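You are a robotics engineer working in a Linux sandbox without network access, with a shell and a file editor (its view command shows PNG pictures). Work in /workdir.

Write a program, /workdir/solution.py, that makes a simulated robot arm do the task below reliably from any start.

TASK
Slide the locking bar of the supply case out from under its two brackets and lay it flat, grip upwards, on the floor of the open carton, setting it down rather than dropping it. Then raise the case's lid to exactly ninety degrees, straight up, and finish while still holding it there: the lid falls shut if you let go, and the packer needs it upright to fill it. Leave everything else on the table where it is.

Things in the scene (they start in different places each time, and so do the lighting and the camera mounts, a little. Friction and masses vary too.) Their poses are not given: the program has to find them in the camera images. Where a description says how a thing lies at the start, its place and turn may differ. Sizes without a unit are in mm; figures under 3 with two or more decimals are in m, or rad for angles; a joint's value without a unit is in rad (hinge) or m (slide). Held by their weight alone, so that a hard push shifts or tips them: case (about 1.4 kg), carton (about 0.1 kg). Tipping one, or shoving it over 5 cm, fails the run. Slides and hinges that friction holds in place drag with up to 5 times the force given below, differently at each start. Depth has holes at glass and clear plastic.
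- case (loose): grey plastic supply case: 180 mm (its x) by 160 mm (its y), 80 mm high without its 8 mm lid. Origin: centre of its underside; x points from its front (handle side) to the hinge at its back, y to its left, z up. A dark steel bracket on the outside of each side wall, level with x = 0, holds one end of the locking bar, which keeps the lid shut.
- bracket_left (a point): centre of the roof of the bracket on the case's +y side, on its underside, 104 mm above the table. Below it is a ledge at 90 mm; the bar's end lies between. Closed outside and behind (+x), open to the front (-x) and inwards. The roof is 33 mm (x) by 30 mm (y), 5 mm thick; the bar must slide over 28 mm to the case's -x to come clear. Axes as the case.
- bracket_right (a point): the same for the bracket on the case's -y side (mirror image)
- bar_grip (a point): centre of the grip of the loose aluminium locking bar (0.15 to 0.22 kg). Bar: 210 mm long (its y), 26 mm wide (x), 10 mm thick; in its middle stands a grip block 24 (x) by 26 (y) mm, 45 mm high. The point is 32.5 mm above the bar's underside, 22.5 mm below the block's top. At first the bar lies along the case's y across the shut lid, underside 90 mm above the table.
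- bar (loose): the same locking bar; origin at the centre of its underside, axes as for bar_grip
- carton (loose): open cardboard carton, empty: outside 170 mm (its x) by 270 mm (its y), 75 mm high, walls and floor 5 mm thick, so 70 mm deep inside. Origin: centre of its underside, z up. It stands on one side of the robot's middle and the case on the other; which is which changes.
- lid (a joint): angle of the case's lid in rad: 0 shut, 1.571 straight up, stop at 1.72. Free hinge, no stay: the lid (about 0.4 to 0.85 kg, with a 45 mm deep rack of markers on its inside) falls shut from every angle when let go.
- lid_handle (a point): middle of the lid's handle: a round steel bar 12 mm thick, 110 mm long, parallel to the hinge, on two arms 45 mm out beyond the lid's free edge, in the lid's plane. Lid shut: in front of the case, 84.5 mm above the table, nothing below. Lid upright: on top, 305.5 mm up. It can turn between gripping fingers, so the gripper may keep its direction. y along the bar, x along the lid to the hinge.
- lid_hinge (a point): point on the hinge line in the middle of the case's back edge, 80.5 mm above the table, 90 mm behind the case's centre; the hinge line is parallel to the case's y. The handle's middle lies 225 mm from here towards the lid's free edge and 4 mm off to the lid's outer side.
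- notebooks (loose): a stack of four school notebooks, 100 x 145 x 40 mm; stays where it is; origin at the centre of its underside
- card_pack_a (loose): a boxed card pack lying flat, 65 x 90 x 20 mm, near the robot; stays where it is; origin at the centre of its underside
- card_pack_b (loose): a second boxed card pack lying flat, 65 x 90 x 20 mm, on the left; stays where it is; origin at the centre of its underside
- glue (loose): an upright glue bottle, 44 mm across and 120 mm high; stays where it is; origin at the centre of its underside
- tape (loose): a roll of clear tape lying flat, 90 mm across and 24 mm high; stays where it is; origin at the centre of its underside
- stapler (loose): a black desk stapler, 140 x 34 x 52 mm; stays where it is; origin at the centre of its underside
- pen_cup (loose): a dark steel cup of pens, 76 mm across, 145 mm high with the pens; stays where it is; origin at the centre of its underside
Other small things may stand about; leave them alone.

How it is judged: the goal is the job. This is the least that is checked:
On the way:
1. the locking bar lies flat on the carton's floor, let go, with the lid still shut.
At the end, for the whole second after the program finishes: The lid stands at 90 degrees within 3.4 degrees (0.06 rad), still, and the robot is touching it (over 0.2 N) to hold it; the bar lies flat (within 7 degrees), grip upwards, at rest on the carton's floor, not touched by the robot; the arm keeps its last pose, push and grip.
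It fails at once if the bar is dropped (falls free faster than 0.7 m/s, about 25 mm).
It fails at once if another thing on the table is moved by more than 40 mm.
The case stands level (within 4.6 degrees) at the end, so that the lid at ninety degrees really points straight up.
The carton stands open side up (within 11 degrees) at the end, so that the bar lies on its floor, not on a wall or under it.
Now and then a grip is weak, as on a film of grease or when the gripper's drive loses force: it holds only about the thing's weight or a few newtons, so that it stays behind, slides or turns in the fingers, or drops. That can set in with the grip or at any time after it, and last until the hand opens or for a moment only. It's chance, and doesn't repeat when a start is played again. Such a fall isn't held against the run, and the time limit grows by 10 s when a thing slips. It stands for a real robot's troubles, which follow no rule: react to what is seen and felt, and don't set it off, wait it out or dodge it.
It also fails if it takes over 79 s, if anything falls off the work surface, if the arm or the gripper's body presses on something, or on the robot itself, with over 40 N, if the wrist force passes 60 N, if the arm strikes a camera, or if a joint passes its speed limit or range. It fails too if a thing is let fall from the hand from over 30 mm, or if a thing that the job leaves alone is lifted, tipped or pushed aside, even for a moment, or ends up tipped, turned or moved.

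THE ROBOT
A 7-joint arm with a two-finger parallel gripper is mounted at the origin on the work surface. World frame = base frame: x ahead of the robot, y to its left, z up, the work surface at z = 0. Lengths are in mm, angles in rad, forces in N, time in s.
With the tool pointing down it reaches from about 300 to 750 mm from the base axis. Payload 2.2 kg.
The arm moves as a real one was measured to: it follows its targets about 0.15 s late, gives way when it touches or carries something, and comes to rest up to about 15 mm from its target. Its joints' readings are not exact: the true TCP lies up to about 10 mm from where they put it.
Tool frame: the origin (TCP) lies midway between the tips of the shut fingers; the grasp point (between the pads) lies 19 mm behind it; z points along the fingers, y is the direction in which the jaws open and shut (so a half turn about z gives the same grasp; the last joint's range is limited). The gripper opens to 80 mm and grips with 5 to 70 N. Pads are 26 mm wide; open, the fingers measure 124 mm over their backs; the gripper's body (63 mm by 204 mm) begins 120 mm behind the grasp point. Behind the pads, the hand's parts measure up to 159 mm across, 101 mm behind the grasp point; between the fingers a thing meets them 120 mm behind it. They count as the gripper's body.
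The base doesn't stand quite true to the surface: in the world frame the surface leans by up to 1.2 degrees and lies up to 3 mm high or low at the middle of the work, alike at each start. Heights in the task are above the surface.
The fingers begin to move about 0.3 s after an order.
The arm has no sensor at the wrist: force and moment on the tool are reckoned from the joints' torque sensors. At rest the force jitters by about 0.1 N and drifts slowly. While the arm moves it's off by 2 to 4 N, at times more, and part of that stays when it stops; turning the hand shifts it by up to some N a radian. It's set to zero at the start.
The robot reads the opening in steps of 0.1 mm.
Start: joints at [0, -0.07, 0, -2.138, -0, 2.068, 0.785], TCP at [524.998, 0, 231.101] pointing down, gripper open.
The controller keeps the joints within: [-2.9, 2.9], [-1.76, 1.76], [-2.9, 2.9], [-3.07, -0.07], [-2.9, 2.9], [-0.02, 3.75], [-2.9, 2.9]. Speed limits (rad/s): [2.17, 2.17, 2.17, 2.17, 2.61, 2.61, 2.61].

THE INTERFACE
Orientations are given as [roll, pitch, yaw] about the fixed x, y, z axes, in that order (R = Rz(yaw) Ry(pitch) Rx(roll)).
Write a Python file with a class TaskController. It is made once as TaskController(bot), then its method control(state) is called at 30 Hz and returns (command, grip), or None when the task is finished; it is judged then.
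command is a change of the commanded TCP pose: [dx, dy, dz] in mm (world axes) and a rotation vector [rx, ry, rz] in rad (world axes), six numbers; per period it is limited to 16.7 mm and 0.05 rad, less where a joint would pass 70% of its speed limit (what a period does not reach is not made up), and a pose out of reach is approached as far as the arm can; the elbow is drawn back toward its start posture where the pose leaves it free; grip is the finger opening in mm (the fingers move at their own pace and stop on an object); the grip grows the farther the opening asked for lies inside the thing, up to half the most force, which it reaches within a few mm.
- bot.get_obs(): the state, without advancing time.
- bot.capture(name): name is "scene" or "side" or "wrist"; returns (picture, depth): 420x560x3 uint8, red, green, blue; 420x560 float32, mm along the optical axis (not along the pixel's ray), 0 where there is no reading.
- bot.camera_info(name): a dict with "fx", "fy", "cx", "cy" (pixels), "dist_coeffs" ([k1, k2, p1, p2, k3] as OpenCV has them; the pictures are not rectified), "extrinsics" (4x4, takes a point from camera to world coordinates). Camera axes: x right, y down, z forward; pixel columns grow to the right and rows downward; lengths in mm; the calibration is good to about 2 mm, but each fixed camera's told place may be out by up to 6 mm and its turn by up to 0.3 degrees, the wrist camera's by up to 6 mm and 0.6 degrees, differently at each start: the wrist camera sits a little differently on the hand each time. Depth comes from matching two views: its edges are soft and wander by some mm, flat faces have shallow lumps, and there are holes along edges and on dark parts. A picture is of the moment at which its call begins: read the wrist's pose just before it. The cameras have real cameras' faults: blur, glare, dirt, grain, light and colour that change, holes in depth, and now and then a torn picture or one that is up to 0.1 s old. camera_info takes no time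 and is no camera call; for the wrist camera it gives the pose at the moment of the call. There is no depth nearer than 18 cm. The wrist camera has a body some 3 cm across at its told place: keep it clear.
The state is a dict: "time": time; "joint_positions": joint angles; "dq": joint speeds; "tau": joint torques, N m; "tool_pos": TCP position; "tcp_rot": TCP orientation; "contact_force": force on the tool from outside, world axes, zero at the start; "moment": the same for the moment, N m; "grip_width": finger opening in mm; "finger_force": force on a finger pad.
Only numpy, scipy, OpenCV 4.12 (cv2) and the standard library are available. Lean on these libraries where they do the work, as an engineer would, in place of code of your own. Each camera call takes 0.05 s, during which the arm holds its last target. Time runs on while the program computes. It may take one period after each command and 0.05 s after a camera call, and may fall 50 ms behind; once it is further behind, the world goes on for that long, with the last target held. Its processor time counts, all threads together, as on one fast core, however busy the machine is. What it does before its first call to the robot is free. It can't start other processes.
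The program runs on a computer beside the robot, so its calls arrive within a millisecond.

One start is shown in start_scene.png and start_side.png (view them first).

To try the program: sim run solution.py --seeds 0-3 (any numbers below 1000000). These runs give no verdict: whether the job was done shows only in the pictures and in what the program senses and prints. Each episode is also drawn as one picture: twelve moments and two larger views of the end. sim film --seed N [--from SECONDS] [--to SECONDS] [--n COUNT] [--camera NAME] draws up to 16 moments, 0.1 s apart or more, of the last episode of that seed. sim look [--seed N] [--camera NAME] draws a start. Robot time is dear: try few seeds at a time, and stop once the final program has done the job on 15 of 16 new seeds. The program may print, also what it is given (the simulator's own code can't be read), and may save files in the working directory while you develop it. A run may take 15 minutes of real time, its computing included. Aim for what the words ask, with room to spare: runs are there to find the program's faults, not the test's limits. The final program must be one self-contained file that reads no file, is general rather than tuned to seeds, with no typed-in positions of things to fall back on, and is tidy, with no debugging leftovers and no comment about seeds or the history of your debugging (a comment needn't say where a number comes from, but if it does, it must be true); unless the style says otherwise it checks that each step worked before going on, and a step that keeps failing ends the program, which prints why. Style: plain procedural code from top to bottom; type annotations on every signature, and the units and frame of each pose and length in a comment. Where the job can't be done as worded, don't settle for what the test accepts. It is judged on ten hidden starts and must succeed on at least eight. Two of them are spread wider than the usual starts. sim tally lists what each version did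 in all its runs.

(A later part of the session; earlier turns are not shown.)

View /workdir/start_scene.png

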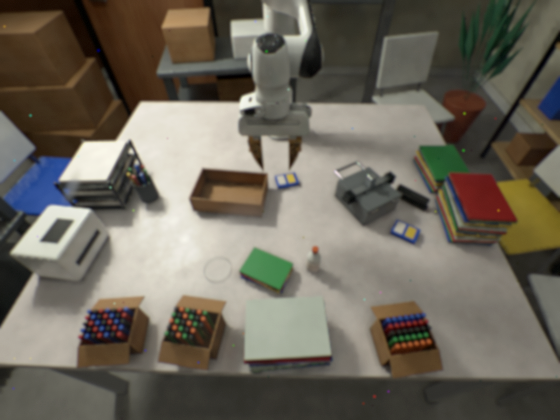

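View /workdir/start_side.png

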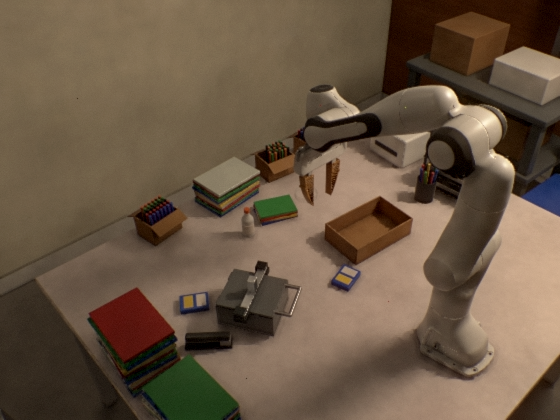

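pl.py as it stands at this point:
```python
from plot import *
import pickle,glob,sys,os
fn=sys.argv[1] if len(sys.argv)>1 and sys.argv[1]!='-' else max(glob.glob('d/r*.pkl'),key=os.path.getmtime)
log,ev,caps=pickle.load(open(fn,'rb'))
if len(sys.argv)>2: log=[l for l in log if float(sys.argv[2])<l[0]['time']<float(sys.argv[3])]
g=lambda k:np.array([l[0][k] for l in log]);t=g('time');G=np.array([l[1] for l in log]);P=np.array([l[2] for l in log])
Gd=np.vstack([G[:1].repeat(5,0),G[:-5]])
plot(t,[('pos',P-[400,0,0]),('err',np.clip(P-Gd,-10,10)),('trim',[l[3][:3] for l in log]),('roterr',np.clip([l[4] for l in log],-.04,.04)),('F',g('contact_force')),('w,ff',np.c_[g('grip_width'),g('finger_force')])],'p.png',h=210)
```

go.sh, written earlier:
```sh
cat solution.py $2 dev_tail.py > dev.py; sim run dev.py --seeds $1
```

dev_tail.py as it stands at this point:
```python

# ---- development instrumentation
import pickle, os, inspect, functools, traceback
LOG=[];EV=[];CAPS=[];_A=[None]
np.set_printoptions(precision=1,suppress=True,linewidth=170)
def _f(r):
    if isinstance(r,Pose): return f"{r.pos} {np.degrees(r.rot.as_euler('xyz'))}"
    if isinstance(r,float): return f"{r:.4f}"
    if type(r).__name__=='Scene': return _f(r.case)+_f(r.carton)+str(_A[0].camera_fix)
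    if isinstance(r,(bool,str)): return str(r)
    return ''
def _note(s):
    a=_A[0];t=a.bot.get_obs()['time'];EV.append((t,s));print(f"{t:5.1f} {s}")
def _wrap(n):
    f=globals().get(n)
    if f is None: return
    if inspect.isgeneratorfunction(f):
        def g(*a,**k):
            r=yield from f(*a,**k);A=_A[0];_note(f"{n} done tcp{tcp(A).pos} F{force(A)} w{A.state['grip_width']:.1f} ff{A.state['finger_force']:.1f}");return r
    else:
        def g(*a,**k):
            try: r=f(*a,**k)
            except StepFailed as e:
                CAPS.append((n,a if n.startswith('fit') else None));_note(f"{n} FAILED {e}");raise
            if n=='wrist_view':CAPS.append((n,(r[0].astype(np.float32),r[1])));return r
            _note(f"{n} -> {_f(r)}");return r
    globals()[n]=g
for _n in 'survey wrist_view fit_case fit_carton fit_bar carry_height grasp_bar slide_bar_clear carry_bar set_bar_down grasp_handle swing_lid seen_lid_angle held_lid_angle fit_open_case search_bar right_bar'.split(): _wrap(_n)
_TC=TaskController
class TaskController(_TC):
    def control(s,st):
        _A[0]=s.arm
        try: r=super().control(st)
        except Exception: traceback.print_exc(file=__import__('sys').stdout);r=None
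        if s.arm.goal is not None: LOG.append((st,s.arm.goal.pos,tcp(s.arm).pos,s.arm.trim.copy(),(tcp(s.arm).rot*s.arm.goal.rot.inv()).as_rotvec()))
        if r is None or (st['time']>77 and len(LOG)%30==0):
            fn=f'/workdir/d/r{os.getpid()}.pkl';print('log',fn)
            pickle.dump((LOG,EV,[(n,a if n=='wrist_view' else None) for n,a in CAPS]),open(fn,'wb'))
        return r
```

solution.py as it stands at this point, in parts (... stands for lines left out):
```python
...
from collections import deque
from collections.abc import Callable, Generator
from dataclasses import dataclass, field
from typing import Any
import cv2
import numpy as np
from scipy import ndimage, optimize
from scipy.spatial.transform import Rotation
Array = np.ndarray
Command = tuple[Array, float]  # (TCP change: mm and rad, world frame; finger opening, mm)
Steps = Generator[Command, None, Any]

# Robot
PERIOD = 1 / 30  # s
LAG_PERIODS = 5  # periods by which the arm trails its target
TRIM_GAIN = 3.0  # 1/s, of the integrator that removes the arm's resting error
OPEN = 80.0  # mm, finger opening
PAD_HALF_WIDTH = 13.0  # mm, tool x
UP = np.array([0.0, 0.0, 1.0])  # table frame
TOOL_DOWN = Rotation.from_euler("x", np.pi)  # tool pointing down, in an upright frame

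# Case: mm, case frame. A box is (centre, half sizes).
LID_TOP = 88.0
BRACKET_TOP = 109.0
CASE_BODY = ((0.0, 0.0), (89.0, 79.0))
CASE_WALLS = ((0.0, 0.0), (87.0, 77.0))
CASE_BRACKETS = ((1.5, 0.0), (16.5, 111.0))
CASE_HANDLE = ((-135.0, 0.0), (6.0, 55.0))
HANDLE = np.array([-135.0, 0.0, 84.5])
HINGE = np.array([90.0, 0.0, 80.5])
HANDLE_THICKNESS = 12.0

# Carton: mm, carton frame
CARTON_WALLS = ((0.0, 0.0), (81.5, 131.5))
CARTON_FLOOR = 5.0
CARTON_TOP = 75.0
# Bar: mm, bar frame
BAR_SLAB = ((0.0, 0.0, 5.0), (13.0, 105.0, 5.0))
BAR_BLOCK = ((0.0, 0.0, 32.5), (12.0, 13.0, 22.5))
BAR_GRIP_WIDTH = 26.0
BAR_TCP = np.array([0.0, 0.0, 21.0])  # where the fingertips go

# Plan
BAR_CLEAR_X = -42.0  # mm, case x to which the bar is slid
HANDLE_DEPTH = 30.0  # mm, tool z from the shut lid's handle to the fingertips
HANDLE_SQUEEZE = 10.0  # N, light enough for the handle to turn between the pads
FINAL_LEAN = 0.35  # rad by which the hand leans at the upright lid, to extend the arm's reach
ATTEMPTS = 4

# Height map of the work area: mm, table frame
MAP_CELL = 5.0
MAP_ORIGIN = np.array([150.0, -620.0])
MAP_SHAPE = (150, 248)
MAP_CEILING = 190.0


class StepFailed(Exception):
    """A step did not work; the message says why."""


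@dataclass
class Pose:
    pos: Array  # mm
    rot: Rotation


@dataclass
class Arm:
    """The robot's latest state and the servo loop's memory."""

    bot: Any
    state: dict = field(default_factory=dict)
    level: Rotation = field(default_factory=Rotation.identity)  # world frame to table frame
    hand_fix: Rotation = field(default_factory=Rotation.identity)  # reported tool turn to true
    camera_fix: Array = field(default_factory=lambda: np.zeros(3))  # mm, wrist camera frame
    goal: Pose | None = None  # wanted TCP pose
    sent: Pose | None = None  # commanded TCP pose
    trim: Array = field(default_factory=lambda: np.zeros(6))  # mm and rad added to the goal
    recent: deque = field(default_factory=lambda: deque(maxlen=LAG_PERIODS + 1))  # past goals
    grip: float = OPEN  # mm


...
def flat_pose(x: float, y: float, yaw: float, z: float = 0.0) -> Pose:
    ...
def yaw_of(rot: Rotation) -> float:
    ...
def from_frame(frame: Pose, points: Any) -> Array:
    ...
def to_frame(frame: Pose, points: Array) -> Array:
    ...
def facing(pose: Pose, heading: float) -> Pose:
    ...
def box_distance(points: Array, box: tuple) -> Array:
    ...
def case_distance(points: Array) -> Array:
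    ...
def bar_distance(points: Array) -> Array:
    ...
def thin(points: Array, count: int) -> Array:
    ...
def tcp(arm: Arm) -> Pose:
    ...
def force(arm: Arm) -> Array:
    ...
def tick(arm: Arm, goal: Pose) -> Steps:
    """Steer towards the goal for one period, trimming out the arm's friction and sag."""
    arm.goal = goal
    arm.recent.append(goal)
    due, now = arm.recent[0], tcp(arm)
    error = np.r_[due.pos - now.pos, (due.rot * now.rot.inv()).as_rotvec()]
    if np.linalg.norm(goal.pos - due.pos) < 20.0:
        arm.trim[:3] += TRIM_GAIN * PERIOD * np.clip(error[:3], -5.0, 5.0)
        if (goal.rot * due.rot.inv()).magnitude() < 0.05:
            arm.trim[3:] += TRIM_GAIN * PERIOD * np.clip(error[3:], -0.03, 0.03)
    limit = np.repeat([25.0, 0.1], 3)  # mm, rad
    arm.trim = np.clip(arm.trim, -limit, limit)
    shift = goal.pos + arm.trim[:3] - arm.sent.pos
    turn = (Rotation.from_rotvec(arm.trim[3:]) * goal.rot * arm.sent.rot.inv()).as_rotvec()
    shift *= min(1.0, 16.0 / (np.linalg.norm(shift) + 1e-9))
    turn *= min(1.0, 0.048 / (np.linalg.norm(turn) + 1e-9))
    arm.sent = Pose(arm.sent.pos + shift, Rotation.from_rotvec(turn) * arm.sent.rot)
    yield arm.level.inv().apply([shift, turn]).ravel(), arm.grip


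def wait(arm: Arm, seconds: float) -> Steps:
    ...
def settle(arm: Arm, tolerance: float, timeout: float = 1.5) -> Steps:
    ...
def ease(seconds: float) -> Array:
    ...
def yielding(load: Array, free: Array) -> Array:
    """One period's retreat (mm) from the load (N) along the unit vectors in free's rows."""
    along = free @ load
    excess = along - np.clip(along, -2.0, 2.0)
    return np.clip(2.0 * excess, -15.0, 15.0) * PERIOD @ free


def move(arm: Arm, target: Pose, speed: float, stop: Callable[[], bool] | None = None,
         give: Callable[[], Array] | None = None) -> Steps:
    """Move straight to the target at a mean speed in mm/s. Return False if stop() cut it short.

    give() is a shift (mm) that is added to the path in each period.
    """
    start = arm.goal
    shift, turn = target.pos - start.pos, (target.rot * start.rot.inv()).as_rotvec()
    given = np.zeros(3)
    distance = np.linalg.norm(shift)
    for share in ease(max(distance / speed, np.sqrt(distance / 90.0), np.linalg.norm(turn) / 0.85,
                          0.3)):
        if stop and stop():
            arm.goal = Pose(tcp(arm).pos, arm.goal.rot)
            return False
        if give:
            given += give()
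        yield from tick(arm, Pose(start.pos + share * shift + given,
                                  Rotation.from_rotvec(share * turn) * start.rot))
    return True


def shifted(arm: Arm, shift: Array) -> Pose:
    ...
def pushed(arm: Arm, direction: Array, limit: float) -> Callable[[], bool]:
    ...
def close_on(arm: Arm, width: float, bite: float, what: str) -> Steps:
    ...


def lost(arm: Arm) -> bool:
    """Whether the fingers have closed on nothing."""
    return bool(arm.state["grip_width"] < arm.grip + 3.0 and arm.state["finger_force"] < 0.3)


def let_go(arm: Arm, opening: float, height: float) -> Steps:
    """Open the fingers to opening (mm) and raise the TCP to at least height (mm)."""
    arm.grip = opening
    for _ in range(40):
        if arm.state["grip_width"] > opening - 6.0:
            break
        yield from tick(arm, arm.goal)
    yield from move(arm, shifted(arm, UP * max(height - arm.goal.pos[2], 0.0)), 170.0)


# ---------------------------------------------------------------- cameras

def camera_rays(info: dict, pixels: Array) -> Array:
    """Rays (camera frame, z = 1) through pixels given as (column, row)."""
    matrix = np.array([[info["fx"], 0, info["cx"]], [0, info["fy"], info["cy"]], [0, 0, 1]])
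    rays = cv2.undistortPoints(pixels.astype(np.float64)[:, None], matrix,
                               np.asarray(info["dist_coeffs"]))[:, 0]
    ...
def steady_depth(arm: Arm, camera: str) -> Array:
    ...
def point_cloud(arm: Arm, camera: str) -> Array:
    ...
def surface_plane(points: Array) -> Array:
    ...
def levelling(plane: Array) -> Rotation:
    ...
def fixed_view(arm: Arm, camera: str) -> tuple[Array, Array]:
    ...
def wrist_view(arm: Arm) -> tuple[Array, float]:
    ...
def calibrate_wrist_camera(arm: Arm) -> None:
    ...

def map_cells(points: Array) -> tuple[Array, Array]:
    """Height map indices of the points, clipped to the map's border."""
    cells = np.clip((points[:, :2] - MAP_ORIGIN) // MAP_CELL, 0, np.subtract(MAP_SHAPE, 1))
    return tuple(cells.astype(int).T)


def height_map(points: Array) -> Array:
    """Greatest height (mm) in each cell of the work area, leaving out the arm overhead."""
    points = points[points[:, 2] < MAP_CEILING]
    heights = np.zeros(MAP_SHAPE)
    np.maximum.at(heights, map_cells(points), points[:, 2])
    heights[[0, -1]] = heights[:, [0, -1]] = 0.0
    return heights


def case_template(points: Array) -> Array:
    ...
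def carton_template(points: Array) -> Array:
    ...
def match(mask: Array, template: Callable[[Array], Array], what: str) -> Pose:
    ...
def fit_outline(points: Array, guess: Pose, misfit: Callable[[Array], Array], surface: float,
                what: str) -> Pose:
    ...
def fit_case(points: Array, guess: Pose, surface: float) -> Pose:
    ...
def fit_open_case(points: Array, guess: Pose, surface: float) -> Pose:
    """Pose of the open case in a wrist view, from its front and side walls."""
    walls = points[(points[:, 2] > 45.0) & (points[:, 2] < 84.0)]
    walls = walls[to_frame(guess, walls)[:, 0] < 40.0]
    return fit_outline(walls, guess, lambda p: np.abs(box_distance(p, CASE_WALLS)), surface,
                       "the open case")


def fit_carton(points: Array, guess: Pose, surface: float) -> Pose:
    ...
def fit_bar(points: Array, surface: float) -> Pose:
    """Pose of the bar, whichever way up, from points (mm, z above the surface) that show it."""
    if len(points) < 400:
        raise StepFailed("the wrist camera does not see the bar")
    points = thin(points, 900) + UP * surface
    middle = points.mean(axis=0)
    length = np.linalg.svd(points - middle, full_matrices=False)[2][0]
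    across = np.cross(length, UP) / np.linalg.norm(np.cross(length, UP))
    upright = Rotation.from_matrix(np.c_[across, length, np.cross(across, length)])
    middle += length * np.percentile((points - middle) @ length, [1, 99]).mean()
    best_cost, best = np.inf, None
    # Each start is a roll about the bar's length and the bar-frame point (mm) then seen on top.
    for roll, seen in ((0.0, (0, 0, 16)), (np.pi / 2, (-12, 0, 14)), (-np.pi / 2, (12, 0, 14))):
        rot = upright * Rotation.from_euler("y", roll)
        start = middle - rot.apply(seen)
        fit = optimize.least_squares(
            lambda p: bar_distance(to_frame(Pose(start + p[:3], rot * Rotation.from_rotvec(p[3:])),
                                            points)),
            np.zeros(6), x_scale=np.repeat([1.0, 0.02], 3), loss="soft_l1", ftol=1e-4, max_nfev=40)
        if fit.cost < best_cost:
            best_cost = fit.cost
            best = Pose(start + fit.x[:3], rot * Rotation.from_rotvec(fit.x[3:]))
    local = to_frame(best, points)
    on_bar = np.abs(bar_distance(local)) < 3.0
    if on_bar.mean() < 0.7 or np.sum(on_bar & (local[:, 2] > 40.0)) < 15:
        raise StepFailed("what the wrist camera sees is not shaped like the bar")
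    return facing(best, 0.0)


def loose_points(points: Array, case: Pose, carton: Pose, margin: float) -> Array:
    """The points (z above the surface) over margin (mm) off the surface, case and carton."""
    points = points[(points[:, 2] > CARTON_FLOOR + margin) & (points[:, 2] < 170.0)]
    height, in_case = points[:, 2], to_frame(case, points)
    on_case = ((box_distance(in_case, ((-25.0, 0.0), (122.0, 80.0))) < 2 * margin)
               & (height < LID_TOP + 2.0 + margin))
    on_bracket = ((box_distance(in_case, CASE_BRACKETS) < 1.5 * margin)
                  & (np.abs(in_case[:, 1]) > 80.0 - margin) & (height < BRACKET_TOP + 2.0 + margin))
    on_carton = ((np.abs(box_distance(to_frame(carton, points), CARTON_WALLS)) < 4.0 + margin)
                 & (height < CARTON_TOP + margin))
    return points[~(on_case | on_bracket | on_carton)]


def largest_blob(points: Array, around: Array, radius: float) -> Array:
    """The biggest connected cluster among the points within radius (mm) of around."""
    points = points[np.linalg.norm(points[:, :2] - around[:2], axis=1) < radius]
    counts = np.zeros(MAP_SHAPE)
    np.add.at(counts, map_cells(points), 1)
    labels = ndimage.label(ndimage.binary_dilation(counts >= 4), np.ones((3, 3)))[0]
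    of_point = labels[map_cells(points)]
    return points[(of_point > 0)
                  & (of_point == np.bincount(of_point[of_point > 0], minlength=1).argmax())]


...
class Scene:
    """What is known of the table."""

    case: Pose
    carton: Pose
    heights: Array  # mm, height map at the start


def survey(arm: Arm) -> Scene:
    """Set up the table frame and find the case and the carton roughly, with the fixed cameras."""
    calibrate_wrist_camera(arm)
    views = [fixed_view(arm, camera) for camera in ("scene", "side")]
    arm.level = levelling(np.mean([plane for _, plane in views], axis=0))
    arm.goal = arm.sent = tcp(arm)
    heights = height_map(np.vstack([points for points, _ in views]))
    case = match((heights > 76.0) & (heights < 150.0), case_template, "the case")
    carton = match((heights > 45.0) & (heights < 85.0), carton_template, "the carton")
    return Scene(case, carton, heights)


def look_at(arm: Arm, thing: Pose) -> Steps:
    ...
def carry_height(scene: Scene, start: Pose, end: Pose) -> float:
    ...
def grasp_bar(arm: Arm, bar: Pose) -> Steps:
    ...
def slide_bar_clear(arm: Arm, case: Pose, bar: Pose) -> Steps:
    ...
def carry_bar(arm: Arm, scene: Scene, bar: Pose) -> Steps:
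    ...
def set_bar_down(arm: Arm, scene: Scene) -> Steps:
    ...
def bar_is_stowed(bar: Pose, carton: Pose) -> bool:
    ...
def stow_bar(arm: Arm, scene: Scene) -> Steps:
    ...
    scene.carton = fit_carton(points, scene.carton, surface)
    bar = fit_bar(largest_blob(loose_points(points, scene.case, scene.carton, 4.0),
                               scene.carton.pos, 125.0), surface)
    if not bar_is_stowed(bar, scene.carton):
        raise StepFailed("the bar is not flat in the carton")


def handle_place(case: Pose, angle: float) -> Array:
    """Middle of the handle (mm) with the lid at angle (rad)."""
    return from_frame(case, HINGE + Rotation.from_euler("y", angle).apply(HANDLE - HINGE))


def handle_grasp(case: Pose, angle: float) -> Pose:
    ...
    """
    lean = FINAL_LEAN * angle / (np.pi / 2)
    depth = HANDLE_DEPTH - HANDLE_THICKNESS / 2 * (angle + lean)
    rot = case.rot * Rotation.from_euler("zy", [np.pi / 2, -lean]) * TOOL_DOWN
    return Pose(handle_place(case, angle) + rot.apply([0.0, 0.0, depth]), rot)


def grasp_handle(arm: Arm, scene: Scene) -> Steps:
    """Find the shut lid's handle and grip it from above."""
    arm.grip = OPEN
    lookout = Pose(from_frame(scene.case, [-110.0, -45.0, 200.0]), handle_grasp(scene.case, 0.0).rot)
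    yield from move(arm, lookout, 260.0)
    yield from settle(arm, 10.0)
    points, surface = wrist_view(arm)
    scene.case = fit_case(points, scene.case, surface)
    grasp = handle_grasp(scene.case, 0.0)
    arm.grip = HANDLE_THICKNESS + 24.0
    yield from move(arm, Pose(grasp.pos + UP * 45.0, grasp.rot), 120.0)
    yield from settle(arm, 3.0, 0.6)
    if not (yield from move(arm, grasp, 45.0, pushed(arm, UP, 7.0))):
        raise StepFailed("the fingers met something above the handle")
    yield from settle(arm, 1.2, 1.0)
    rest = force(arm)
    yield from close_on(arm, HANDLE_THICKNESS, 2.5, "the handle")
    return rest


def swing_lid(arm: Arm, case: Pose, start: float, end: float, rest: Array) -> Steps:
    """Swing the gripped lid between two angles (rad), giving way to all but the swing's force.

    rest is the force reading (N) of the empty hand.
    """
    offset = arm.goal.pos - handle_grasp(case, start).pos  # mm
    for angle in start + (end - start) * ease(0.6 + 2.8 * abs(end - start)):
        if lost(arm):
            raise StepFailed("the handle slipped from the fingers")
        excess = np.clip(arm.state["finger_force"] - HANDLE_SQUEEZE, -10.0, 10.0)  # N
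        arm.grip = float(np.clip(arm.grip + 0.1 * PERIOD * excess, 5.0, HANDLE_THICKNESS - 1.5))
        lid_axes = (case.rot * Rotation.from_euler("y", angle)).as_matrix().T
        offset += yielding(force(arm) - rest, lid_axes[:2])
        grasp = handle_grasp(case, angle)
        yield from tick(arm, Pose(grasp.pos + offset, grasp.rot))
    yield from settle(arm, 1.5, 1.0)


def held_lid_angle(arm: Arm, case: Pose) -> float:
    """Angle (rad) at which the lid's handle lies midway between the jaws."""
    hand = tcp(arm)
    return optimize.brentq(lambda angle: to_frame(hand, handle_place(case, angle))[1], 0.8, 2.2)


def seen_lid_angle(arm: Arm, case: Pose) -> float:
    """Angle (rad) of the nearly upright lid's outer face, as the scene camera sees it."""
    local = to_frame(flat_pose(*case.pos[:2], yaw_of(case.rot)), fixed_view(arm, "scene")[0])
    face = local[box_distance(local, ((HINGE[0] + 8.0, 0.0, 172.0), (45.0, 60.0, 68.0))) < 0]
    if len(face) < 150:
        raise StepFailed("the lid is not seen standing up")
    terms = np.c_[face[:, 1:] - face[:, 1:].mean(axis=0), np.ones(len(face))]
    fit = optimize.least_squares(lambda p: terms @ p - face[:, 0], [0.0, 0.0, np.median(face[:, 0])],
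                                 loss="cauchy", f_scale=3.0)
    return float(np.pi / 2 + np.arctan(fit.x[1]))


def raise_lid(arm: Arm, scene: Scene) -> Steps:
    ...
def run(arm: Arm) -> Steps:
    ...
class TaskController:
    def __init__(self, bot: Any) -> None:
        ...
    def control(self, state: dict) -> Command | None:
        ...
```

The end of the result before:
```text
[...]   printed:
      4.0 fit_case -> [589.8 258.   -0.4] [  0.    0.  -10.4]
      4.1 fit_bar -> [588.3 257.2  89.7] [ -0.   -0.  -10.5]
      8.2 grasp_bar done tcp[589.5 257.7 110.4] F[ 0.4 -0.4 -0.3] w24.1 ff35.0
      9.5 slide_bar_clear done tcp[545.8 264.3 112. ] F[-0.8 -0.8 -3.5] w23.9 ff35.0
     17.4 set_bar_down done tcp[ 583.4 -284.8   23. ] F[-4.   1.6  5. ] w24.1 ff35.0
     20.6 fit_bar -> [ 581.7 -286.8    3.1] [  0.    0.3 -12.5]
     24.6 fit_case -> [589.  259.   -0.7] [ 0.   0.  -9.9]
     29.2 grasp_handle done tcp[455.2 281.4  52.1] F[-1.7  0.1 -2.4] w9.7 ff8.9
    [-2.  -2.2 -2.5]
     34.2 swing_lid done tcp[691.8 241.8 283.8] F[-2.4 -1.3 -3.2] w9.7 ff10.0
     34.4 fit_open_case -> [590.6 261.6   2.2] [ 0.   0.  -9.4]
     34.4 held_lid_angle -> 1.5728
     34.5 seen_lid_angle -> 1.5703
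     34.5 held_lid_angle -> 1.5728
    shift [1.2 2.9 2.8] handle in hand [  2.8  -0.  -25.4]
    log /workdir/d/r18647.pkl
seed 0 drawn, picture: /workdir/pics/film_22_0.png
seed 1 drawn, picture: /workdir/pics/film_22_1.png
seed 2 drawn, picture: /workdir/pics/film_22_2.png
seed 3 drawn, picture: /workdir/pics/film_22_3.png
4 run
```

```bash
cd /workdir; python3 pl.py d/r18646.pkl 5 33
```

View /workdir/p.png

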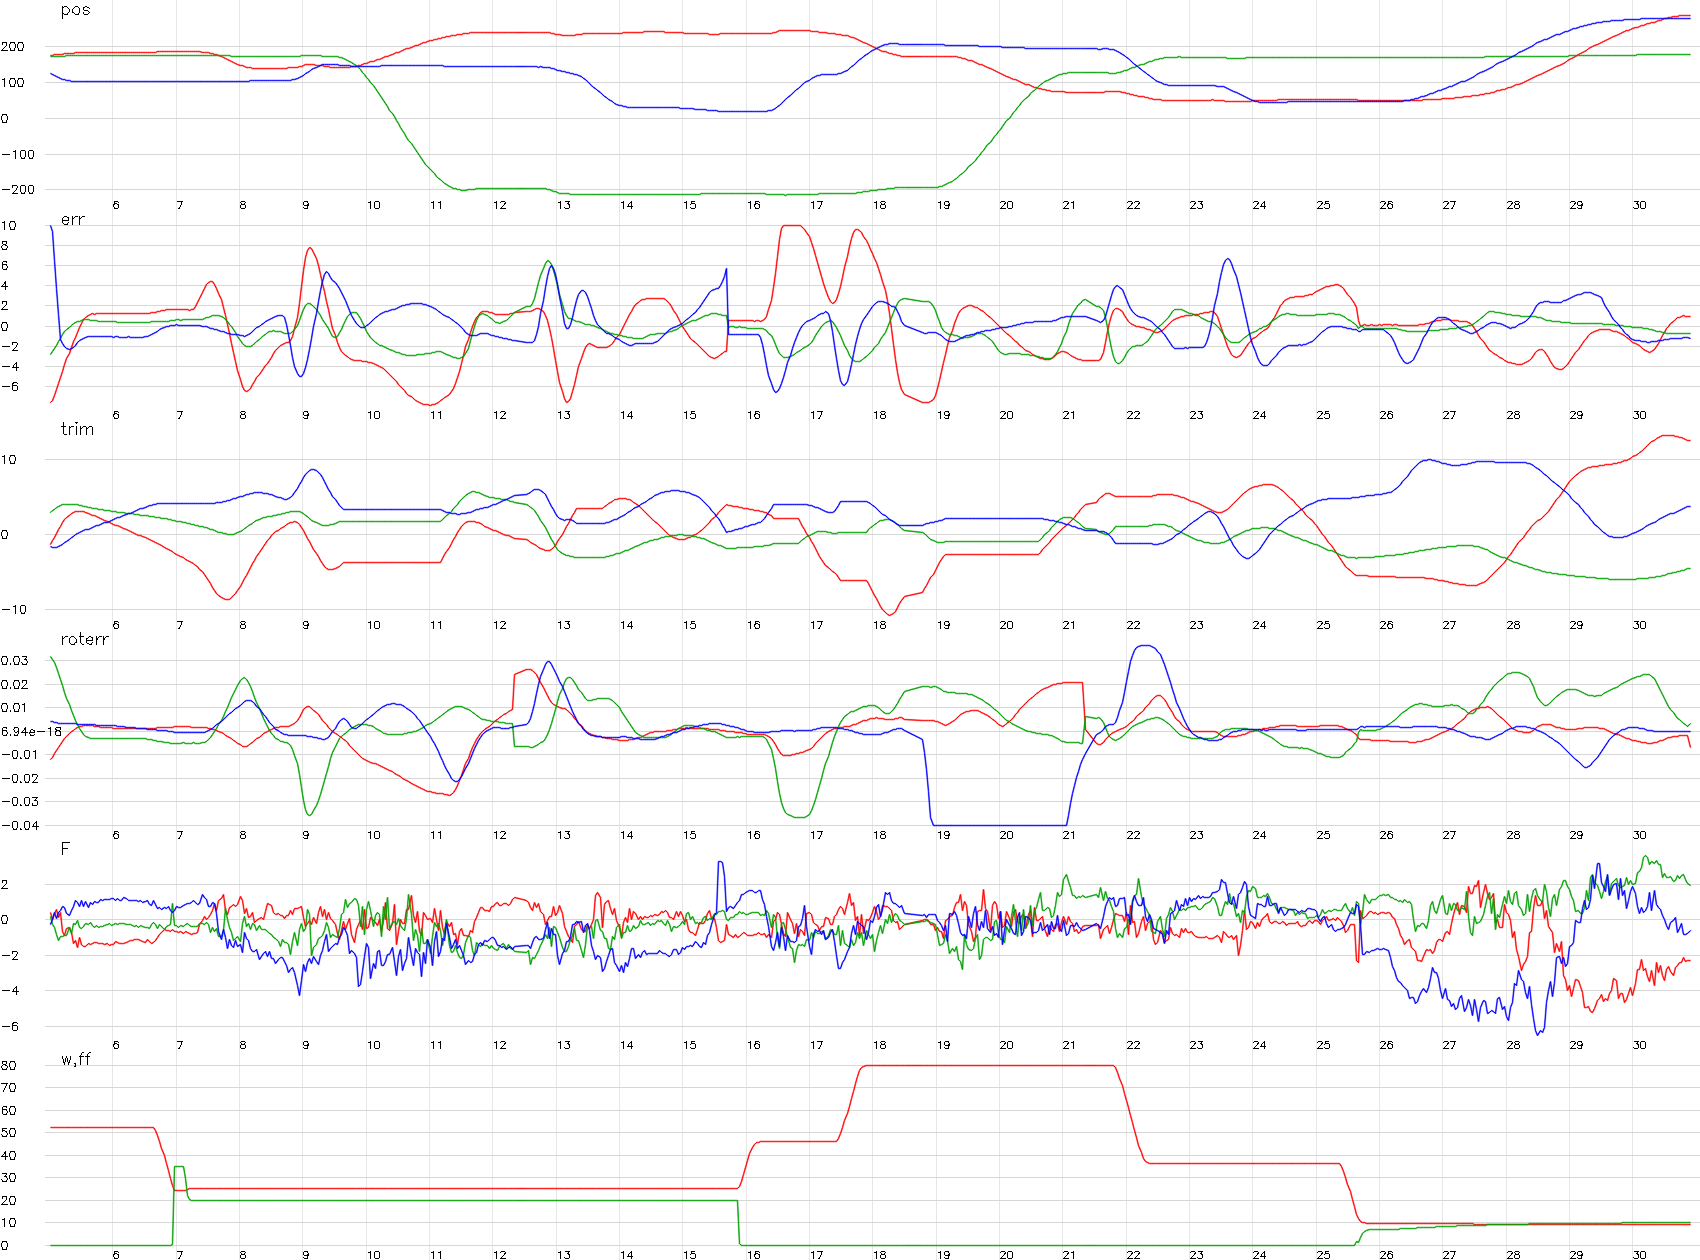

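```bash
cd /workdir; python3 - <<'E'
s=open('solution.py').read()
def rep(a,b):
    global s
    assert s.count(a)==1,(s.count(a),a); s=s.replace(a,b)
def between(a,b,new):
    global s
    i=s.index(a);j=s.index(b,i);s=s[:i]+new+s[j:]
rep("np.repeat([25.0, 0.1], 3)","np.repeat([35.0, 0.15], 3)")
rep("np.clip(2.0 * excess, -15.0, 15.0)","np.clip(3.5 * excess, -20.0, 20.0)")
rep("OPEN = 80.0  # mm, finger opening","OPEN = 80.0  # mm, finger opening\nFIRM_GRIP = 35.0  # N, pad force when the opening asked for lies well inside a thing")
rep("ATTEMPTS = 4","VIEW_SHIFTS = (0.0, 30.0, -30.0, 15.0, -15.0)  # mm sideways: each attempt looks from a new place")
between("    distance = np.linalg.norm(shift)\n","        if give:",'''    distance = np.linalg.norm(shift)
    sweep = np.arctan2(target.pos[1], target.pos[0]) - np.arctan2(start.pos[1], start.pos[0])
    joint_travel = max(np.linalg.norm(turn), abs(sweep), abs(turn[2] - sweep))  # rad, roughly
    for share in ease(max(distance / speed, np.sqrt(distance / 90.0), joint_travel / 0.95, 0.3)):
        if stop and stop():
            arm.goal = shifted(arm, np.clip(tcp(arm).pos - arm.goal.pos, -15.0, 15.0))
            return False
''')
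between("def let_go(","# ---------------------------------------------------------------- cameras",'''def let_go(arm: Arm, opening: float, height: float) -> Steps:
    """Open the fingers to opening (mm) and draw the TCP back to at least height (mm)."""
    arm.grip = opening
    for _ in range(40):
        if arm.state["grip_width"] > opening - 6.0:
            break
        yield from tick(arm, arm.goal)
    back = -arm.goal.rot.apply(UP)
    yield from move(arm, shifted(arm, back * max(height - arm.goal.pos[2], 10.0) / back[2]), 170.0)


''')
rep('''    return fit_outline(walls, guess, lambda p: np.abs(box_distance(p, CASE_WALLS)), surface,
                       "the open case")
''','''    case = fit_outline(walls, guess, lambda p: np.abs(box_distance(p, CASE_WALLS)), surface,
                       "the open case")
    front_wall = ((-CASE_WALLS[1][0], 0.0), (4.0, 65.0))
    if np.sum(box_distance(to_frame(case, walls), front_wall) < 0) < 150:
        raise StepFailed("the wrist camera does not see the open case's front wall")
    return case
''')
rep("return facing(best, 0.0)","return facing(best, 0.3)  # rad: keeps the last joint well within its range")
between("def loose_points(","def largest_blob(",'''def loose_points(points: Array, scene: Scene) -> Array:
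    """The points (mm, z above the surface) that show neither case, carton nor other known things."""
    points = points[(points[:, 2] > 6.0) & (points[:, 2] < 170.0)]
    height, in_case = points[:, 2], to_frame(scene.case, points)
    off_walls = box_distance(to_frame(scene.carton, points), CARTON_WALLS)
    known = (box_distance(in_case, CASE_WITH_HANDLE) < 8.0) & (height < LID_TOP + 6.0)
    known |= ((box_distance(in_case, CASE_BRACKETS) < 6.0) & (np.abs(in_case[:, 1]) > 76.0)
              & (height < BRACKET_TOP + 6.0))
    known |= (np.abs(off_walls) < 8.0) & (height < CARTON_TOP + 4.0)
    known |= (off_walls < 0) & (height < CARTON_FLOOR + 5.0)
    others = ndimage.maximum_filter(scene.others, 7)[map_cells(points)]
    known |= (others > 0) & (height < others + 10.0)
    return points[~known]


''')
rep("CASE_HANDLE = ((-135.0, 0.0), (6.0, 55.0))","CASE_HANDLE = ((-135.0, 0.0), (6.0, 55.0))\nCASE_WITH_HANDLE = ((-25.0, 0.0), (122.0, 80.0))")
between("@dataclass\nclass Scene:","def survey(","")
rep('''@dataclass
class Arm:''','''@dataclass
class Scene:
    """What is known of the things on the table."""

    case: Pose
    carton: Pose
    others: Array  # mm, height map of all else that stands about


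@dataclass
class Arm:''')
rep('''def height_map(''','''def map_points() -> Array:
    """The centre of every cell of the height map, mm, at z = 0."""
    cells = np.moveaxis(np.indices(MAP_SHAPE), 0, -1)
    return np.dstack([MAP_ORIGIN + (cells + 0.5) * MAP_CELL, np.zeros(MAP_SHAPE)])


def height_map(''')
between("    return Scene(case, carton, heights)","def handle_place(",'''    others = ndimage.median_filter(heights, 3)
    others[(others < 14.0) | (case_distance(to_frame(case, map_points())) < 20.0)
           | (box_distance(to_frame(case, map_points()), CASE_WITH_HANDLE) < 15.0)
           | (box_distance(to_frame(carton, map_points()), CARTON_WALLS) < 20.0)] = 0.0
    return Scene(case, carton, others)


def find_bar(arm: Arm, scene: Scene, near: Pose, view_shift: float) -> Steps:
    """Look down at the place near, from view_shift (mm) aside, and return the bar's pose.

    The poses of the case and the carton are renewed if they are in view.
    """
    over = flat_pose(*near.pos[:2], yaw_of(near.rot))
    arm.grip = OPEN
    yield from move(arm, Pose(from_frame(over, [-60.0, view_shift, LOOK_HEIGHT]),
                              over.rot * TOOL_DOWN), 260.0)
    yield from settle(arm, 10.0)
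    points, surface = wrist_view(arm)
    if np.linalg.norm((scene.case.pos - near.pos)[:2]) < 120.0:
        scene.case = fit_case(points, scene.case, surface)
    if np.linalg.norm((scene.carton.pos - near.pos)[:2]) < 250.0:
        scene.carton = fit_carton(points, scene.carton, surface)
    return fit_bar(largest_blob(loose_points(points, scene), near.pos, 250.0), surface)


def carry_height(scene: Scene, start: Pose, end: Pose) -> float:
    """Height (mm above the surface) at which the bar clears all between two of its poses."""
    tall = scene.others > BRACKET_TOP - 15.0
    places, heights = map_points()[tall], scene.others[tall]
    top = BRACKET_TOP
    for share in np.linspace(0.0, 1.0, 20):
        place = (1 - share) * start.pos + share * end.pos
        yaw = (1 - share) * yaw_of(start.rot) + share * yaw_of(end.rot)
        gaps = box_distance(to_frame(flat_pose(*place[:2], yaw), places), BAR_SLAB)
        top = np.max(heights[gaps < 25.0], initial=top)
    return float(top + 25.0)


def reach_for(arm: Arm, grasp: Pose, opening: float, what: str) -> Steps:
    """Bring the TCP to a grasp pose along the fingers' direction, with them opening (mm) apart."""
    arm.grip = opening
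    yield from move(arm, Pose(from_frame(grasp, [0.0, 0.0, -55.0]), grasp.rot), 130.0)
    yield from settle(arm, 3.0, 0.6)
    if not (yield from move(arm, grasp, 45.0, pushed(arm, UP, 7.0))):
        raise StepFailed(f"the fingers met something on the way to {what}")
    yield from settle(arm, 1.2, 1.0)


def grasp_bar(arm: Arm, bar: Pose) -> Steps:
    """Grip the bar's block from above, with the jaws closing along the bar."""
    grasp = Pose(from_frame(bar, BAR_TCP), bar.rot * TOOL_DOWN)
    yield from reach_for(arm, grasp, BAR_GRIP_WIDTH + 26.0, "the bar's grip")
    yield from close_on(arm, BAR_GRIP_WIDTH, 12.0, "the bar's grip")


def stand_bar_up(arm: Arm, bar: Pose) -> Steps:
    """Roll a bar that lies on its side back on to its underside, and let it go."""
    side = np.sign(bar.rot.apply([1.0, 0.0, 0.0])[2])  # which way along the bar's x is up
    hand = bar.rot * Rotation.from_euler("y", side * (np.pi / 2 - ROLL_LEAN)) * TOOL_DOWN
    heading = yaw_of(bar.rot * Rotation.from_euler("z", np.pi / 2)) - np.pi / 2
    grasp = facing(Pose(from_frame(bar, [-side * 3.0, 0.0, 42.0]), hand), heading)
    yield from reach_for(arm, grasp, BAR_GRIP_WIDTH + 26.0, "the bar's grip")
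    yield from close_on(arm, BAR_GRIP_WIDTH, 1.5, "the bar's grip")
    edge = from_frame(bar, [-side * 13.0, 0.0, 0.0])  # the slab's edge on which the bar rolls
    axis = side * bar.rot.apply([0.0, 1.0, 0.0])
    pinch = from_frame(grasp, [0.0, 0.0, -7.0])
    for share in ease(3.0):
        rot = Rotation.from_rotvec(axis * share * 2 * ROLL_LEAN) * grasp.rot
        place = edge + Rotation.from_rotvec(axis * share * 1.4).apply(pinch - edge)
        yield from tick(arm, Pose(place + rot.apply([0.0, 0.0, 7.0]), rot))
    yield from settle(arm, 2.0, 0.6)
    yield from let_go(arm, BAR_GRIP_WIDTH + 20.0, 160.0)


def slide_bar_clear(arm: Arm, case: Pose, bar: Pose) -> Steps:
    """Slide the gripped bar to the case's front, if an end of it is at a bracket."""
    ends = to_frame(case, from_frame(bar, [[0.0, -105.0, 0.0], [0.0, 105.0, 0.0]]))
    caught = (box_distance(ends, CASE_BRACKETS) < 20.0) & (np.abs(ends[:, 2] - 92.0) < 10.0)
    if not caught.any():
        return
    forward, sideways, upwards = case.rot.as_matrix().T
    rest, blocked = force(arm), pushed(arm, forward, 9.0)
    target = shifted(arm, forward * (BAR_CLEAR_X - ends[caught, 0].max()) + UP * 1.5)
    if not (yield from move(arm, target, 30.0, lambda: blocked() or lost(arm),
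                            lambda: yielding(force(arm) - rest, np.array([sideways, upwards])))):
        raise StepFailed("the bar did not slide out of its brackets")
    yield from settle(arm, 3.0, 0.4)


def carry_bar(arm: Arm, scene: Scene) -> Steps:
    """Lift the gripped bar and bring it over the carton."""
    if arm.state["finger_force"] < 0.75 * FIRM_GRIP:
        raise StepFailed("the grip on the bar is too weak to carry it")
    lifted = scene.case.pos[2] + carry_height(scene, arm.goal, scene.carton) + BAR_TCP[2]
    droop = 105.0 * abs(arm.goal.rot.apply([0.0, 1.0, 0.0])[2])  # mm, of a slanting bar's low end
    snagged = pushed(arm, -UP, 8.0)
    if not (yield from move(arm, shifted(arm, UP * (lifted + droop - arm.goal.pos[2])), 50.0,
                            lambda: snagged() or lost(arm))):
        raise StepFailed("the bar did not come up with the hand")
    yield from wait(arm, 0.15)
    over = Pose(np.r_[scene.carton.pos[:2], lifted], scene.carton.rot * TOOL_DOWN)
    if not (yield from move(arm, over, 230.0, lambda: lost(arm))):
        raise StepFailed("the bar slipped from the fingers on the way")
    yield from settle(arm, 10.0)


def lower_until_borne(arm: Arm, lowest: float) -> Steps:
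    """Lower the hand slowly until something bears what it holds, at most to TCP z = lowest (mm)."""
    landed = pushed(arm, UP, 4.0)
    yield from move(arm, shifted(arm, UP * min(lowest - arm.goal.pos[2], 0.0)), 14.0,
                    lambda: landed() or lost(arm))


def set_bar_down(arm: Arm, scene: Scene) -> Steps:
    """Lower the gripped bar on to the middle of the carton's floor."""
    points, surface = wrist_view(arm)
    scene.carton = fit_carton(points, scene.carton, surface)
    down = Pose(from_frame(scene.carton, BAR_TCP + UP * CARTON_FLOOR), scene.carton.rot * TOOL_DOWN)
    yield from move(arm, Pose(np.r_[down.pos[:2], arm.goal.pos[2] - 15.0], down.rot), 80.0)
    bumped = pushed(arm, UP, 7.0)
    if (yield from move(arm, Pose(down.pos + UP * 12.0, down.rot), 80.0,
                        lambda: bumped() or lost(arm))):
        yield from wait(arm, 0.3)
        yield from lower_until_borne(arm, down.pos[2] - 15.0)


def bar_is_stowed(bar: Pose, carton: Pose) -> bool:
    """Whether the bar lies flat, grip upwards, on the carton's floor."""
    place = to_frame(carton, bar.pos)
    return bool(box_distance(place, CARTON_WALLS) < 0 and abs(place[2] - CARTON_FLOOR) < 5.0
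                and bar.rot.apply(UP)[2] > np.cos(0.1))


def stow_bar(arm: Arm, scene: Scene) -> Steps:
    """Move the bar to the carton's floor, from wherever it lies, until it is seen to lie there."""
    near = scene.case  # where to look for the bar
    for view_shift in VIEW_SHIFTS:
        try:
            bar = yield from find_bar(arm, scene, near, view_shift)
        except StepFailed as failure:
            print(f"Looking again: {failure}.")
            continue
        if bar_is_stowed(bar, scene.carton):
            return
        try:
            if bar.rot.apply(UP)[2] < np.cos(1.0):
                yield from stand_bar_up(arm, bar)
            else:
                yield from grasp_bar(arm, bar)
                yield from slide_bar_clear(arm, scene.case, bar)
                yield from carry_bar(arm, scene)
                yield from set_bar_down(arm, scene)
        except StepFailed as failure:
            print(f"Trying again: {failure}.")
            if arm.state["finger_force"] > 0.3:
                yield from lower_until_borne(arm, scene.case.pos[2] + BAR_TCP[2] - 10.0)
        near = tcp(arm)
        yield from let_go(arm, BAR_GRIP_WIDTH + 20.0, 160.0)
    raise StepFailed("the bar was not seen lying flat in the carton after several attempts")


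''')
rep("    yield from settle(arm, 2.0, 0.6)\n    yield from let_go(arm, BAR_GRIP_WIDTH + 20.0, 160.0)\n","    yield from settle(arm, 2.0, 0.6)\n")
rep("back on to its underside, and let it go.","back on to its underside.")
rep("BAR_CLEAR_X = -42.0","LOOK_HEIGHT = 205.0  # mm, TCP z for looking down with the wrist camera\nROLL_LEAN = 0.25  # rad by which the hand leans either way in standing up a fallen bar\nBAR_CLEAR_X = -42.0")
between("def grasp_handle(","def swing_lid(",'''def grasp_handle(arm: Arm, scene: Scene, view_shift: float) -> Steps:
    """Find the shut lid's handle from view_shift (mm) aside and grip it from above.

    Return the empty hand's force reading (N) at the handle.
    """
    arm.grip = OPEN
    lookout = from_frame(scene.case, [-110.0, view_shift - 45.0, LOOK_HEIGHT])
    yield from move(arm, Pose(lookout, handle_grasp(scene.case, 0.0).rot), 260.0)
    yield from settle(arm, 10.0)
    points, surface = wrist_view(arm)
    scene.case = fit_case(points, scene.case, surface)
    yield from reach_for(arm, handle_grasp(scene.case, 0.0), HANDLE_THICKNESS + 24.0, "the handle")
    rest = force(arm)
    yield from close_on(arm, HANDLE_THICKNESS, 2.5, "the handle")
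    return rest


''')
between("def seen_lid_angle(","def run(",'''def true_up_lid(arm: Arm, scene: Scene, rest: Array) -> Steps:
    """Measure the held lid against the case, which may have crept, and correct it until upright."""
    for _ in range(5):
        yield from wait(arm, 0.4)
        points, surface = wrist_view(arm)
        scene.case = fit_open_case(points, scene.case, surface)
        if lost(arm):
            raise StepFailed("the handle slipped from the fingers")
        angle = held_lid_angle(arm, scene.case)
        if abs(angle - np.pi / 2) < LID_TOLERANCE:
            print(f"Done: the bar is in the carton and the lid stands at {np.degrees(angle):.1f} deg.")
            return
        yield from swing_lid(arm, scene.case, angle, np.pi / 2, rest)
    raise StepFailed("the lid does not come to ninety degrees")


def raise_lid(arm: Arm, scene: Scene) -> Steps:
    """Raise the lid to ninety degrees and keep hold of it."""
    for view_shift in VIEW_SHIFTS:
        try:
            rest = yield from grasp_handle(arm, scene, view_shift)
            yield from swing_lid(arm, scene.case, 0.0, np.pi / 2, rest)
            yield from true_up_lid(arm, scene, rest)
            return
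        except StepFailed as failure:
            if not lost(arm) and arm.goal.pos[2] > LOOK_HEIGHT + 30.0:
                raise  # letting go of the raised lid would slam it
            print(f"Trying again: {failure}.")
            yield from let_go(arm, HANDLE_THICKNESS + 24.0, 160.0)
    raise StepFailed("the lid could not be raised in several attempts")


''')
rep("FINAL_LEAN = 0.35","LID_TOLERANCE = 0.018  # rad\nFINAL_LEAN = 0.35")
open('solution.py','w').write(s)
E
cat > x0.py <<'E'

def seen_lid_angle(arm, case):
    local = to_frame(flat_pose(*case.pos[:2], yaw_of(case.rot)), fixed_view(arm, "scene")[0])
    face = local[box_distance(local, ((HINGE[0] + 8.0, 0.0, 180.0), (30.0, 60.0, 60.0))) < 0]
    if len(face) < 150: return float('nan')
    terms = np.c_[face[:, 1:] - face[:, 1:].mean(axis=0), np.ones(len(face))]
    fit = optimize.least_squares(lambda p: terms @ p - face[:, 0], [0.0, 0.0, np.median(face[:, 0])], loss="cauchy", f_scale=3.0)
    return float(np.pi / 2 + np.arctan(fit.x[1]))
def raise_lid(arm,scene,f=raise_lid):
    yield from f(arm,scene)
    for _ in range(30): yield np.zeros(6),arm.grip
    held_lid_angle(arm,scene.case);seen_lid_angle(arm,scene.case);print('ff',arm.state['finger_force'])
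E
cat > x2.py <<'E'

_once=[0]
def tick(arm,goal,f=tick):
    # injected drop part-way along the carry
    for c,g in f(arm,goal):
        import sys
        fr=sys._getframe();names=[]
        while fr: names.append(fr.f_code.co_name);fr=fr.f_back
        if 'carry_bar' in names:
            if not _once[0]:
                _once[0]=1;_once.append(goal.pos[1]);_once.append(np.random.default_rng(int(abs(goal.pos[0]))).uniform(.15,.7))
            if _once[0]==1 and abs(goal.pos[1]-_once[1])>_once[2]*2*abs(_once[1]): _once[0]=2;print('inject',_once)
            if 2<=_once[0]<8: _once[0]+=1;g=30.
        yield c,g
def raise_lid(arm,scene):
    yield from wait(arm,.1)
E
sed -i 's/search_bar right_bar/stand_bar_up/' dev_tail.py
sh go.sh 4-7 x2.py
```

```text
seed 4: ran (34.23 s, 0.61 s of it while the program computed)
  peaks (forces smoothed over 0.04 s; joint_speed as a share of its limit): {'wrist_N': 5.93, 'joint_speed': 0.29}
  printed:
      0.7 survey -> [467.5 307.5   0. ] [0. 0. 2.][ 627.5 -262.5    0. ] [  0.   0. -10.][0.4 4.  0. ]
      4.3 fit_case -> [471.4 304.1  -8.3] [0.  0.  2.1]
      4.4 fit_bar -> [470.3 305.2  82.3] [0.  0.  1.9]
      8.9 grasp_bar done tcp[471.6 305.8 102.7] F[ 2.1  0.8 -1.3] w24.2 ff35.0
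     10.6 slide_bar_clear done tcp[427.8 302.1 105.6] F[ 0.4  0.6 -1.4] w24.2 ff35.0
     10.6 carry_height -> 134.0000
    inject [2, np.float64(303.7347936717637), 0.45362489639079473]
    Trying again: the bar slipped from the fingers on the way.
     16.2 fit_carton -> [ 630.3 -267.8   -6.9] [  0.    0.  -11.2]
     16.3 fit_bar -> [ 554.5 -101.7   -7. ] [ 0.1 -0.4 -7.5]
     21.1 grasp_bar done tcp[ 555.4 -101.7   13. ] F[0.8 1.8 0.4] w24.1 ff35.0
     21.1 slide_bar_clear done tcp[ 555.4 -101.7   13. ] F[0.8 1.8 0.4] w24.1 ff35.0
     21.1 carry_height -> 134.0000
     25.9 carry_bar done tcp[ 632.2 -268.3  145.8] F[ 1.7  1.3 -1.3] w24.1 ff35.0
     26.0 fit_carton -> [ 632.9 -269.4   -5.3] [  0.    0.  -11.5]
     29.1 set_bar_down done tcp[ 631.  -268.8   19.3] F[-2.9  4.5  8. ] w24.1 ff35.0
     32.7 fit_carton -> [ 631.1 -269.9   -6.4] [  0.    0.  -11.5]
     32.8 fit_bar -> [ 630.7 -269.3   -1.2] [ -0.    0.3 -11.5]
    log /workdir/d/r24764.pkl
seed 5: ran (33.72 s, 0.61 s of it while the program computed)
  peaks (forces smoothed over 0.04 s; joint_speed as a share of its limit): {'wrist_N': 6.18, 'joint_speed': 0.49}
  printed:
      0.7 survey -> [ 602.5 -227.5    0. ] [ 0.  0. 14.][542.5 327.5   0. ] [  0.   0. -14.][-1.3  6.3  0. ]
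      3.6 fit_case -> [ 598.7 -239.2   -3.4] [ 0.   0.  13.1]
      3.7 fit_bar -> [ 598.2 -239.1   86.6] [-0.  -0.4 13.1]
      7.3 grasp_bar done tcp[ 598.8 -239.2  107.3] F[ 0.6 -0.5  0.1] w24.1 ff35.0
      8.8 slide_bar_clear done tcp[ 555.  -248.2  108.4] F[ 0.6 -0.5 -1.9] w23.9 ff35.0
      8.8 carry_height -> 134.0000
    inject [2, np.float64(-248.5053511584419), 0.6001757964865881]
    Trying again: the bar slipped from the fingers on the way.
     14.8 fit_carton -> [549.5 324.9  -3.8] [  0.    0.  -15.5]
     14.9 fit_bar -> [509.1 103.9  34.1] [20.7 -5.4  5.1]
     20.2 grasp_bar done tcp[508.7  95.9  53.4] F[ 0.2 -2.6  0.5] w24.1 ff35.0
     20.2 slide_bar_clear done tcp[508.7  95.9  53.4] F[ 0.2 -2.6  0.5] w24.1 ff35.0
     20.2 carry_height -> 134.0000
     25.5 carry_bar done tcp[551.  324.9 150.1] F[ 1.1 -0.5 -2.8] w24.1 ff35.0
     25.6 fit_carton -> [549.8 328.   -3.7] [  0.    0.  -15.5]
     28.6 set_bar_down done tcp[548.  326.9  23.2] F[-0.9 -2.3  7.8] w24.1 ff35.0
     32.2 fit_carton -> [548.4 326.1  -3.7] [  0.    0.  -15.6]
     32.3 fit_bar -> [547.1 326.2   1.4] [  0.    0.3 -15.8]
    log /workdir/d/r24767.pkl
seed 6: ran (54.62 s, 0.82 s of it while the program computed)
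  peaks (forces smoothed over 0.04 s; joint_speed as a share of its limit): {'wrist_N': 4.55, 'joint_speed': 0.71}
  printed:
      0.7 survey -> [617.5 157.5   0. ] [  0.   0. -30.][ 497.5 -242.5    0. ] [ 0.  0. -6.][-1.3 -0.3  0. ]
      2.7 fit_case -> [620.4 154.1  -1.1] [  0.    0.  -30.5]
      2.8 fit_bar -> [617.5 153.6  88.8] [  0.1  -0.3 -30.7]
      6.4 grasp_bar done tcp[618.1 154.2 109.5] F[ 0.2 -0.8  1.7] w24.1 ff35.0
      7.8 slide_bar_clear done tcp[580.  173.5 109.5] F[ 1.2 -0.3 -1.6] w23.9 ff35.0
      7.8 carry_height -> 134.0000
    inject [2, np.float64(174.02388566317478), 0.2780251564427114]
    Trying again: the bar slipped from the fingers on the way.
     12.6 fit_carton -> [ 496.8 -279.2   -0.9] [ 0.   0.  -5.9]
     12.7 fit_bar -> [496.6 -38.2  11.9] [179.9  89.1  -7.2]
     23.1 stand_bar_up done tcp[497.5 -79.3  39.4] F[-4.4 -4.8 -2. ] w24.7 ff9.9
     27.1 fit_carton -> [ 489.5 -314.1   -0.2] [  0.   0. -10.]
     27.2 fit_bar -> [508.3 -76.8  12.7] [179.8  89.1   3.7]
    Trying again: the fingers closed to 24.6 mm, not on the bar's grip.
     36.8 fit_carton -> [ 495.7 -316.6   -1.3] [ 0.   0.  -9.3]
     36.9 fit_bar -> [521.  -79.3  11.7] [-174.8   89.    10.2]
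    Trying again: the fingers closed to 24.6 mm, not on the bar's grip.
     46.4 fit_carton -> [ 495.7 -316.    -1.3] [ 0.   0.  -9.3]
     46.5 fit_bar -> [532.4 -80.7  11.6] [-177.9   89.     8.1]
    Trying again: the fingers closed to 24.6 mm, not on the bar's grip.
    Stopped: the bar was not seen lying flat in the carton after several attempts.
    log /workdir/d/r24772.pkl
seed 7: ran (34.32 s, 0.6 s of it while the program computed)
  peaks (forces smoothed over 0.04 s; joint_speed as a share of its limit): {'wrist_N': 9.61, 'joint_speed': 0.32}
  printed:
      0.7 survey -> [ 562.5 -272.5    0. ] [  0.   0. -22.][512.5 152.5   0. ] [ 0.  0. 10.][1.7 0.6 0. ]
      3.9 fit_case -> [ 557.9 -284.9   -1.1] [  0.    0.  -23.5]
      4.1 fit_bar -> [ 555.7 -286.    88.9] [ -0.    0.  -23.1]
      8.1 grasp_bar done tcp[ 557.5 -285.9  110.5] F[-0.4 -0.   1.7] w23.9 ff35.0
      9.8 slide_bar_clear done tcp[ 515.  -268.6  109.4] F[-0.9 -0.7 -1. ] w23.9 ff35.0
      9.8 carry_height -> 134.0000
    inject [2, np.float64(-269.6577984465086), 0.26860135107945554]
    Trying again: the bar slipped from the fingers on the way.
     15.2 fit_carton -> [517.1 142.2  -2.1] [ 0.  0. 10.]
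     15.3 fit_bar -> [519.1 -72.9  38.9] [23.1  1.2 -1.9]
     20.5 grasp_bar done tcp[520.6 -81.   58.4] F[ 1.  -1.  -1.1] w23.7 ff35.0
     20.5 slide_bar_clear done tcp[520.6 -81.   58.4] F[ 1.  -1.  -1.1] w23.7 ff35.0
     20.5 carry_height -> 134.0000
     26.5 carry_bar done tcp[518.7 141.9 153.7] F[-1.4  0.4 -1.1] w23.7 ff35.0
     26.6 fit_carton -> [518.5 145.1  -1.7] [ 0.   0.  10.1]
     29.7 set_bar_down done tcp[516.5 143.4  24.7] F[-6.1  0.2 16.1] w23.8 ff35.1
     32.8 fit_carton -> [518.4 143.7  -1.7] [ 0.  0. 10.]
     32.9 fit_bar -> [512.7 141.7   3.4] [ 0.   0.1 10.4]
    log /workdir/d/r24766.pkl
seed 4 drawn, picture: /workdir/pics/film_26_4.png
seed 5 drawn, picture: /workdir/pics/film_26_5.png
seed 6 drawn, picture: /workdir/pics/film_26_6.png
seed 7 drawn, picture: /workdir/pics/film_26_7.png
4 run
```

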